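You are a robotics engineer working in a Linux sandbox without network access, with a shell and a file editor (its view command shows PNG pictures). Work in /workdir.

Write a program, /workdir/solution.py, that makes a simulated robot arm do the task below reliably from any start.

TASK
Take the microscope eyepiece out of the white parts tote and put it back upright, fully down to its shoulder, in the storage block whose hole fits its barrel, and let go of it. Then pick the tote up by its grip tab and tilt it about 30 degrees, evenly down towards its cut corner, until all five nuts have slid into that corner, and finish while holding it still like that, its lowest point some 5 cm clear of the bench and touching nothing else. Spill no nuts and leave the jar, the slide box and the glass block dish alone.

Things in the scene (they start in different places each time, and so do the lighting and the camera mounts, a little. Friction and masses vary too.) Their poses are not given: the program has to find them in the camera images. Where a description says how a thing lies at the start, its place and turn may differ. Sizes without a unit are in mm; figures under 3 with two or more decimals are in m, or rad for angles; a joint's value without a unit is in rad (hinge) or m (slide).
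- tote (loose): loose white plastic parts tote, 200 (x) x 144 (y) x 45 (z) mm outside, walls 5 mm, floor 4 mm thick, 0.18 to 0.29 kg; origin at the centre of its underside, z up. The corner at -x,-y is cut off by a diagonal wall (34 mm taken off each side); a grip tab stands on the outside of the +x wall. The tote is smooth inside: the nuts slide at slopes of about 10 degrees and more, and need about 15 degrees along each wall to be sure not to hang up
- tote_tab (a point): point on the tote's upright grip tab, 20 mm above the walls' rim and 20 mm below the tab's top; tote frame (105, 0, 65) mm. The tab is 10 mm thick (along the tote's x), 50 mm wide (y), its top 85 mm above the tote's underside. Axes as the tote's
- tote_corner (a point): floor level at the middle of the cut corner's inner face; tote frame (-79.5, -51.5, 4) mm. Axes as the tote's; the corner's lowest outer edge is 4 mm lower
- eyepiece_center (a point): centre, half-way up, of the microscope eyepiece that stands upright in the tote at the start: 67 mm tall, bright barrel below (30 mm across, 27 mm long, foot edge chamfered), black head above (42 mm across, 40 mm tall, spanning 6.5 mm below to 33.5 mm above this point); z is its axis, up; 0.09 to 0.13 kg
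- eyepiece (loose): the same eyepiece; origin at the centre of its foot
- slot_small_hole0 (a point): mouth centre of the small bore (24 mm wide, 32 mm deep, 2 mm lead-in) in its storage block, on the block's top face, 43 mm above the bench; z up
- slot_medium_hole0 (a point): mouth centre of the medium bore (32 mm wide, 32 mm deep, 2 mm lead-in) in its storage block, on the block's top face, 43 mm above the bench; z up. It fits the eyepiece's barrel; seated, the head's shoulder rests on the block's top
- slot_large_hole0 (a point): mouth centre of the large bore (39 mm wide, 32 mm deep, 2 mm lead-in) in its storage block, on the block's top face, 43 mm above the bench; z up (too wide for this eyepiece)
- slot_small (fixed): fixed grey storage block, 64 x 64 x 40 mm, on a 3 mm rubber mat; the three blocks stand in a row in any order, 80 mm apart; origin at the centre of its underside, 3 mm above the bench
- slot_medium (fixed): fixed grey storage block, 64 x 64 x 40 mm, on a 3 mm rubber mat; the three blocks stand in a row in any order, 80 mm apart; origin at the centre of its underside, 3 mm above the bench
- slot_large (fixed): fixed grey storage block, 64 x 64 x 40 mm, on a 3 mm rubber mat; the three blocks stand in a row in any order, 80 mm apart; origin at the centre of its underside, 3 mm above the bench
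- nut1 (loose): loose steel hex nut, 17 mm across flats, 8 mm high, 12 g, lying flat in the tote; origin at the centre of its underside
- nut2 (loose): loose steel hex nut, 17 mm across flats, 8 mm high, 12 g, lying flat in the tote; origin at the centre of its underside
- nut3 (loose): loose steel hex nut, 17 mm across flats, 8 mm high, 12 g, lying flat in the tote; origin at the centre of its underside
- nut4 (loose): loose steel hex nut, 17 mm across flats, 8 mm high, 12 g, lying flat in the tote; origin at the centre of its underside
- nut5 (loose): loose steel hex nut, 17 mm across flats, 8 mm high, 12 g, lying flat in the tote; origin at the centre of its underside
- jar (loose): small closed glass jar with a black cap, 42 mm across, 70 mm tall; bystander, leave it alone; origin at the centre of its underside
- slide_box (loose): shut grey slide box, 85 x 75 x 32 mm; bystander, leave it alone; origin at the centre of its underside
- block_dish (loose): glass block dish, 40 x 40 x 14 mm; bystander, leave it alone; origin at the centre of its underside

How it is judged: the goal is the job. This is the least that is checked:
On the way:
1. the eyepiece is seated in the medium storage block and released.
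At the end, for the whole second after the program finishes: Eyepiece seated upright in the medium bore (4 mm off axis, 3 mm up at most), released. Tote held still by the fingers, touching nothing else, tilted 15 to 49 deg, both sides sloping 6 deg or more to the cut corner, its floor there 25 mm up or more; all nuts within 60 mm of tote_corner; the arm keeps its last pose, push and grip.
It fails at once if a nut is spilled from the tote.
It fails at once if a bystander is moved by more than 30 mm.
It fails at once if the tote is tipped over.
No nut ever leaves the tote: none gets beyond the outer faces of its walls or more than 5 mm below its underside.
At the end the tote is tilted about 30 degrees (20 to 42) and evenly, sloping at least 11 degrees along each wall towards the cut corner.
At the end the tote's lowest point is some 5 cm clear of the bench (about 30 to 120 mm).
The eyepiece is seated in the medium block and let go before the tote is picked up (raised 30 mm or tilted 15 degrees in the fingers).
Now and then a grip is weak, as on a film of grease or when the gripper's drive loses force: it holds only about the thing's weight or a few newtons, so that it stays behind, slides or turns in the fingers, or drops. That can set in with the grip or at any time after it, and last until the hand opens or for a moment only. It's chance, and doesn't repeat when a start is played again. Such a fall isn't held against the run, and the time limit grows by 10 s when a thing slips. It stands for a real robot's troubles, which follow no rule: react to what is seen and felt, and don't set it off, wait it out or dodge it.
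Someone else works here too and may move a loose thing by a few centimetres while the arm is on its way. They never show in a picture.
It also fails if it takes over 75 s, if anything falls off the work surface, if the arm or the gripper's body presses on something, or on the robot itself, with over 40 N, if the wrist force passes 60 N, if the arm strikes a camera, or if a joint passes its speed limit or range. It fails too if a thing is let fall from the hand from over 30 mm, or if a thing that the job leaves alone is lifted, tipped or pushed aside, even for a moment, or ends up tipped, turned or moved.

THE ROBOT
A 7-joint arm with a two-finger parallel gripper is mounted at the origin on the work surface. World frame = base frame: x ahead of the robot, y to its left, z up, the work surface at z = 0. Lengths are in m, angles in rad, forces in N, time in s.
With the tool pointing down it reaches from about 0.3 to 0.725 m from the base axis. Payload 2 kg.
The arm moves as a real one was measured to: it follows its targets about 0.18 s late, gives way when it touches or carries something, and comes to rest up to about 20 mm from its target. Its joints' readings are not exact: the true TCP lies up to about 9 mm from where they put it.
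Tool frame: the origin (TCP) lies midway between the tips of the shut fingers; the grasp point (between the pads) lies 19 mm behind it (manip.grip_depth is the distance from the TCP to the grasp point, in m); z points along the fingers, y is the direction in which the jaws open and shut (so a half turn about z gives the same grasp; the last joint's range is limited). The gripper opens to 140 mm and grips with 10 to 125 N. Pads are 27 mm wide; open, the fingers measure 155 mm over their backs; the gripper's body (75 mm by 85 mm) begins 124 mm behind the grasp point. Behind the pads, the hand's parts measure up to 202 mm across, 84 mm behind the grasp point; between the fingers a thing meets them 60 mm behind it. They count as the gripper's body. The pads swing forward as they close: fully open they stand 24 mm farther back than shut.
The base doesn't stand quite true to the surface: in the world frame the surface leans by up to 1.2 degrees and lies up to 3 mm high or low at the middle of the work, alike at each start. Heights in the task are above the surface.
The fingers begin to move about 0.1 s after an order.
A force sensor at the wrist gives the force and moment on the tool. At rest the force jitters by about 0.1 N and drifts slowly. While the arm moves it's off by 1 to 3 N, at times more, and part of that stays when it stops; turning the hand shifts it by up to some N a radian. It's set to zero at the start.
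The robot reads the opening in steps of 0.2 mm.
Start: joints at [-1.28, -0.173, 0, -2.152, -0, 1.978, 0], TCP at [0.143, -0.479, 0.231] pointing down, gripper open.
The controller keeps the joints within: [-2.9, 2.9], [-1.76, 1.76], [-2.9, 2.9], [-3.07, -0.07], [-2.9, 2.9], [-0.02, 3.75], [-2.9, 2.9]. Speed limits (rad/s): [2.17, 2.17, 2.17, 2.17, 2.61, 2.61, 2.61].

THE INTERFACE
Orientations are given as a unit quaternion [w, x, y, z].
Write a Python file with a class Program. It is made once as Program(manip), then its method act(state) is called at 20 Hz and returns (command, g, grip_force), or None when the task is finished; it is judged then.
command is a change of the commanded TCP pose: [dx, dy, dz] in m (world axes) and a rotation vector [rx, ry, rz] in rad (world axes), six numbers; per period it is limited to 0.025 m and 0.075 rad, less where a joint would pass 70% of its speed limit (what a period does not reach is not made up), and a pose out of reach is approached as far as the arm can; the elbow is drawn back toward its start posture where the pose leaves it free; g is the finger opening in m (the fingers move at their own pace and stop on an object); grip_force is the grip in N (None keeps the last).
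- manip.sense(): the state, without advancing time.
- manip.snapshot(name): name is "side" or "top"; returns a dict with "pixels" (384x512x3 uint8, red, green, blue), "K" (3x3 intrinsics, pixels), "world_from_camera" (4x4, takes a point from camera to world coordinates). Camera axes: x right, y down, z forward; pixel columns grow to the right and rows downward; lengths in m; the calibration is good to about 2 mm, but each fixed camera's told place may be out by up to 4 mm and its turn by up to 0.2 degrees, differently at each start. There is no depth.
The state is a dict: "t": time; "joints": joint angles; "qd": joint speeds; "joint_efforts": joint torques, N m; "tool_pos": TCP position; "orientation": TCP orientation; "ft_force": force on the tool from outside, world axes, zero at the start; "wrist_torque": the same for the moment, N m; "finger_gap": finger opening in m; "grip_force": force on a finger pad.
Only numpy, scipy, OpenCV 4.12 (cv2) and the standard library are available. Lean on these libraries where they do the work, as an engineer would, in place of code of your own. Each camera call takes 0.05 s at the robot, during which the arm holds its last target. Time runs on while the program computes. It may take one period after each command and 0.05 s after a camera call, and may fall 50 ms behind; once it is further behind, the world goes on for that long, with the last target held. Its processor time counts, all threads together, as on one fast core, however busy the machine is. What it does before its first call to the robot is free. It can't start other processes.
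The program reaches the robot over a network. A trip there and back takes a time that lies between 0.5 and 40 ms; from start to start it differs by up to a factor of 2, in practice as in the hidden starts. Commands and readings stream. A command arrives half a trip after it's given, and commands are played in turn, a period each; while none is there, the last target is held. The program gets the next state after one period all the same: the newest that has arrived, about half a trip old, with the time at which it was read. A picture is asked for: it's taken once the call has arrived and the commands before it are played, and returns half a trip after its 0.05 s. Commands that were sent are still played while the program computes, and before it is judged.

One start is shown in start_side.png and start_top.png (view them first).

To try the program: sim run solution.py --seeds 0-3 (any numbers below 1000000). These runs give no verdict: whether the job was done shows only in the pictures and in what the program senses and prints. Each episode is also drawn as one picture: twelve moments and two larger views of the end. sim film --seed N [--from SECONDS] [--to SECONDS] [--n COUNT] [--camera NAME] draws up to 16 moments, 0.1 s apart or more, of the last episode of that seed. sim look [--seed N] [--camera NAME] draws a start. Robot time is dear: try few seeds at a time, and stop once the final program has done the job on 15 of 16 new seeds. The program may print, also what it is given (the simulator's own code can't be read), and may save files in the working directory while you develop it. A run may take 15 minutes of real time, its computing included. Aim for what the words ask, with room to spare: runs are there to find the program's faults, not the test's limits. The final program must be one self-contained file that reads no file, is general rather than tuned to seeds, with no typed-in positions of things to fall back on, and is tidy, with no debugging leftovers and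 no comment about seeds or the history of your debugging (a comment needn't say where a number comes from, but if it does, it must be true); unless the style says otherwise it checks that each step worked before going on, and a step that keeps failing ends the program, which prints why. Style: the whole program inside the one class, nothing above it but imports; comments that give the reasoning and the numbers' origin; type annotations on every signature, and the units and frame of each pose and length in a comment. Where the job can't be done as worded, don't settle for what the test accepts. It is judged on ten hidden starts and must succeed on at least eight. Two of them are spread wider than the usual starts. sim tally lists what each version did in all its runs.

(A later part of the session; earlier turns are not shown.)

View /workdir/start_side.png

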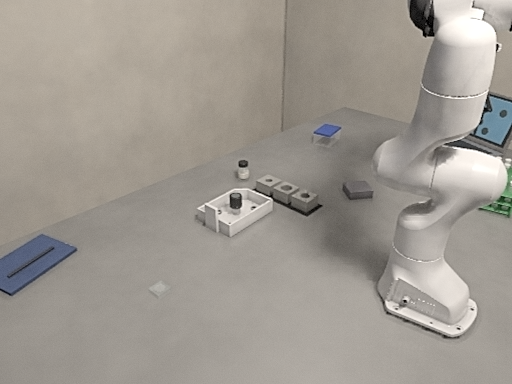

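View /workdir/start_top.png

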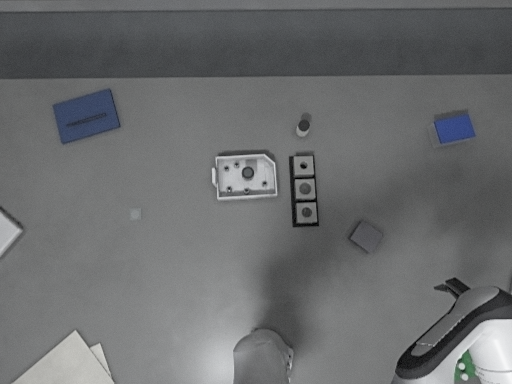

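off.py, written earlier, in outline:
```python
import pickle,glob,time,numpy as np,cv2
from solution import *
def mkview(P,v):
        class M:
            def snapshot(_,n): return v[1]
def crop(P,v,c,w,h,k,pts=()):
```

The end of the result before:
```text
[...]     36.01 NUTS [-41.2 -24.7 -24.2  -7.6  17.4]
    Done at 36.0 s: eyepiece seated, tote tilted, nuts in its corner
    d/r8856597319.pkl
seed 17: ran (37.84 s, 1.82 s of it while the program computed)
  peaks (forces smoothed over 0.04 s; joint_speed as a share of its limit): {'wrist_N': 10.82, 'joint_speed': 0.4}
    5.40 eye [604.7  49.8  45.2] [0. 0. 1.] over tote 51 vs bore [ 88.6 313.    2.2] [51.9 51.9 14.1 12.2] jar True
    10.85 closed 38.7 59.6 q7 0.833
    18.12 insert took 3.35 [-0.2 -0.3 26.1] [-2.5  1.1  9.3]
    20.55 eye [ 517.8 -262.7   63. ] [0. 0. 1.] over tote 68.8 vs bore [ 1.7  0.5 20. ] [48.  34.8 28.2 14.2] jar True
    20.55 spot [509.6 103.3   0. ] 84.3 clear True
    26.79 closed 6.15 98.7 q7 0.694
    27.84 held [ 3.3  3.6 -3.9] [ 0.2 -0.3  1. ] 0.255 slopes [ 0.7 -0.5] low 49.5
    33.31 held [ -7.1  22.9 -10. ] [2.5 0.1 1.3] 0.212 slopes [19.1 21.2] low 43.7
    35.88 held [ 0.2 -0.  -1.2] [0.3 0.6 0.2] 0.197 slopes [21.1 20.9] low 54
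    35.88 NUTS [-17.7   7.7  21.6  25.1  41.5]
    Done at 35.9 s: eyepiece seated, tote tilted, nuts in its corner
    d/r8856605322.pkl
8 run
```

```bash
cd /workdir; cat > a11.py <<'E'
from off import *
rows=[]
for f,c,idx in(('r8848606115',[.5276,.1097,.0443],[0,1,3,4]),('r8806581737',[.592,-.128,.061],[1,8,9,7])):
    L,V,F=pickle.load(open(f'd/{f}.pkl','rb')); P=Program(None); print([(v[0],v[4]) for v in V[:11]])
    P.tote=Pose.from_matrix([x for x in F if x[0]=='_find_tote'][2][3]); P.shift=V[4][3]; e=Pose.from_translation(c)
    row=[]
    for i in idx:
        v=mkview(P,V[i]); o=P._head(v,e); row.append(crop(P,v,e.translation,45,45,10,[e.apply(o.edges[:,0])])); print(P._score(o,e,P._grid(.004,.001)).max())
    rows.append(np.hstack(row))
cv2.imwrite('z.png',np.vstack(rows))
E
python3 a11.py
```

View /workdir/z.png

```text
[('top', '_job'), ('side', '_job'), ('side', '_register'), ('side', '_grip_standing'), ('side', '_grip'), ('top', '_survey'), ('side', '_survey'), ('side', '_grip_standing'), ('side', '_grip'), ('top', '_survey'), ('side', '_survey')]
0.56543165
0.29964313
0.30937487
0.29926324
[('top', '_job'), ('side', '_job'), ('side', '_register'), ('side', '_grip_standing'), ('side', '_grip'), ('side', '_eyepiece_sag'), ('side', '_eyepiece_sag'), ('side', '_eyepiece_sag'), ('top', '_survey'), ('side', '_survey'), ('side', '_pick_and_tilt_tote')]
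Traceback (most recent call last):
  File "/workdir/a11.py", line 5, in <module>
    P.tote=Pose.from_matrix([x for x in F if x[0]=='_find_tote'][2][3]); P.shift=V[4][3]; e=Pose.from_translation(c)
                            ~~~~~~~~~~~~~~~~~~~~~~~~~~~~~~~~~~~~^^^
IndexError: list index out of range
```

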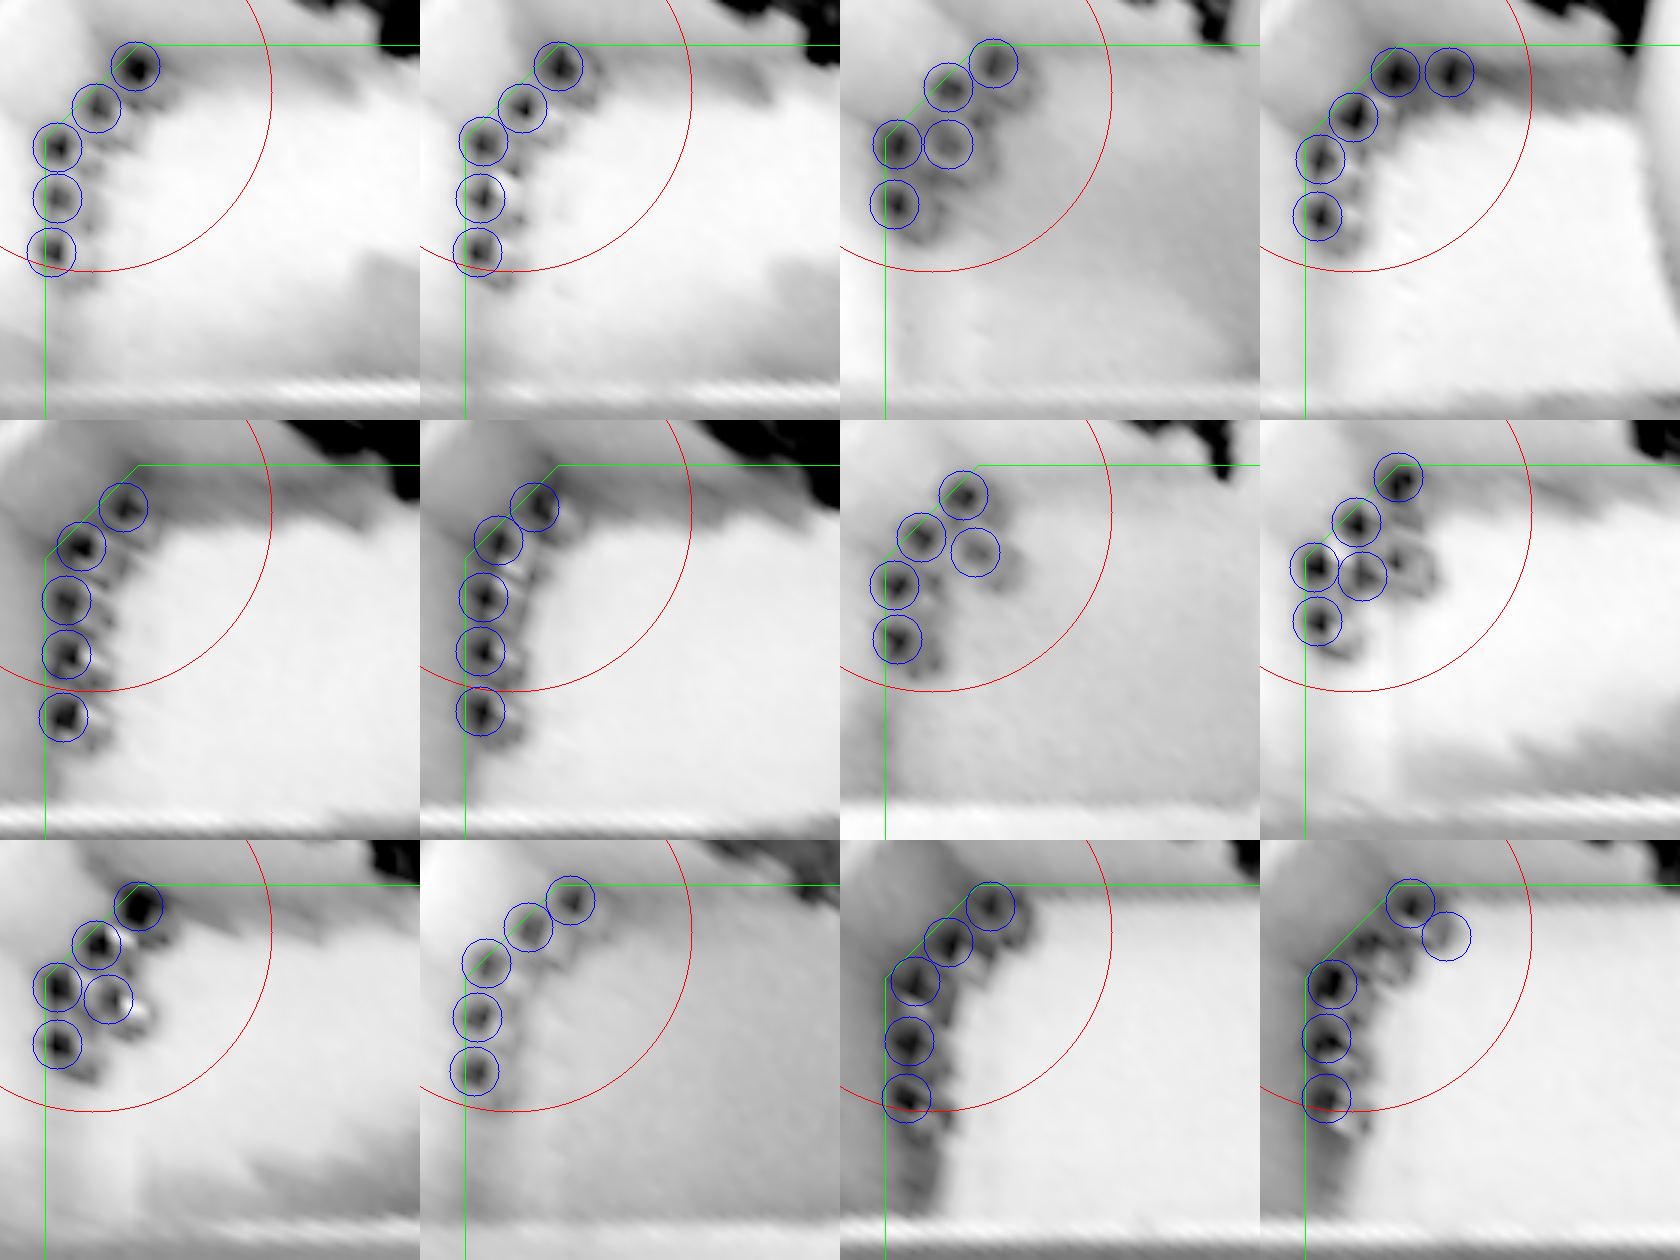

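```bash
cd /workdir; sed -i "s/=='_find_tote'\]\[2\]/=='_find_tote'][0]/" a11.py; python3 a11.py | grep -v top
```

View /workdir/z.png

```text
0.56543165
0.29964313
0.30937487
0.29926324
0.1293953
0.3567106
0.35565606
0.14822945
```

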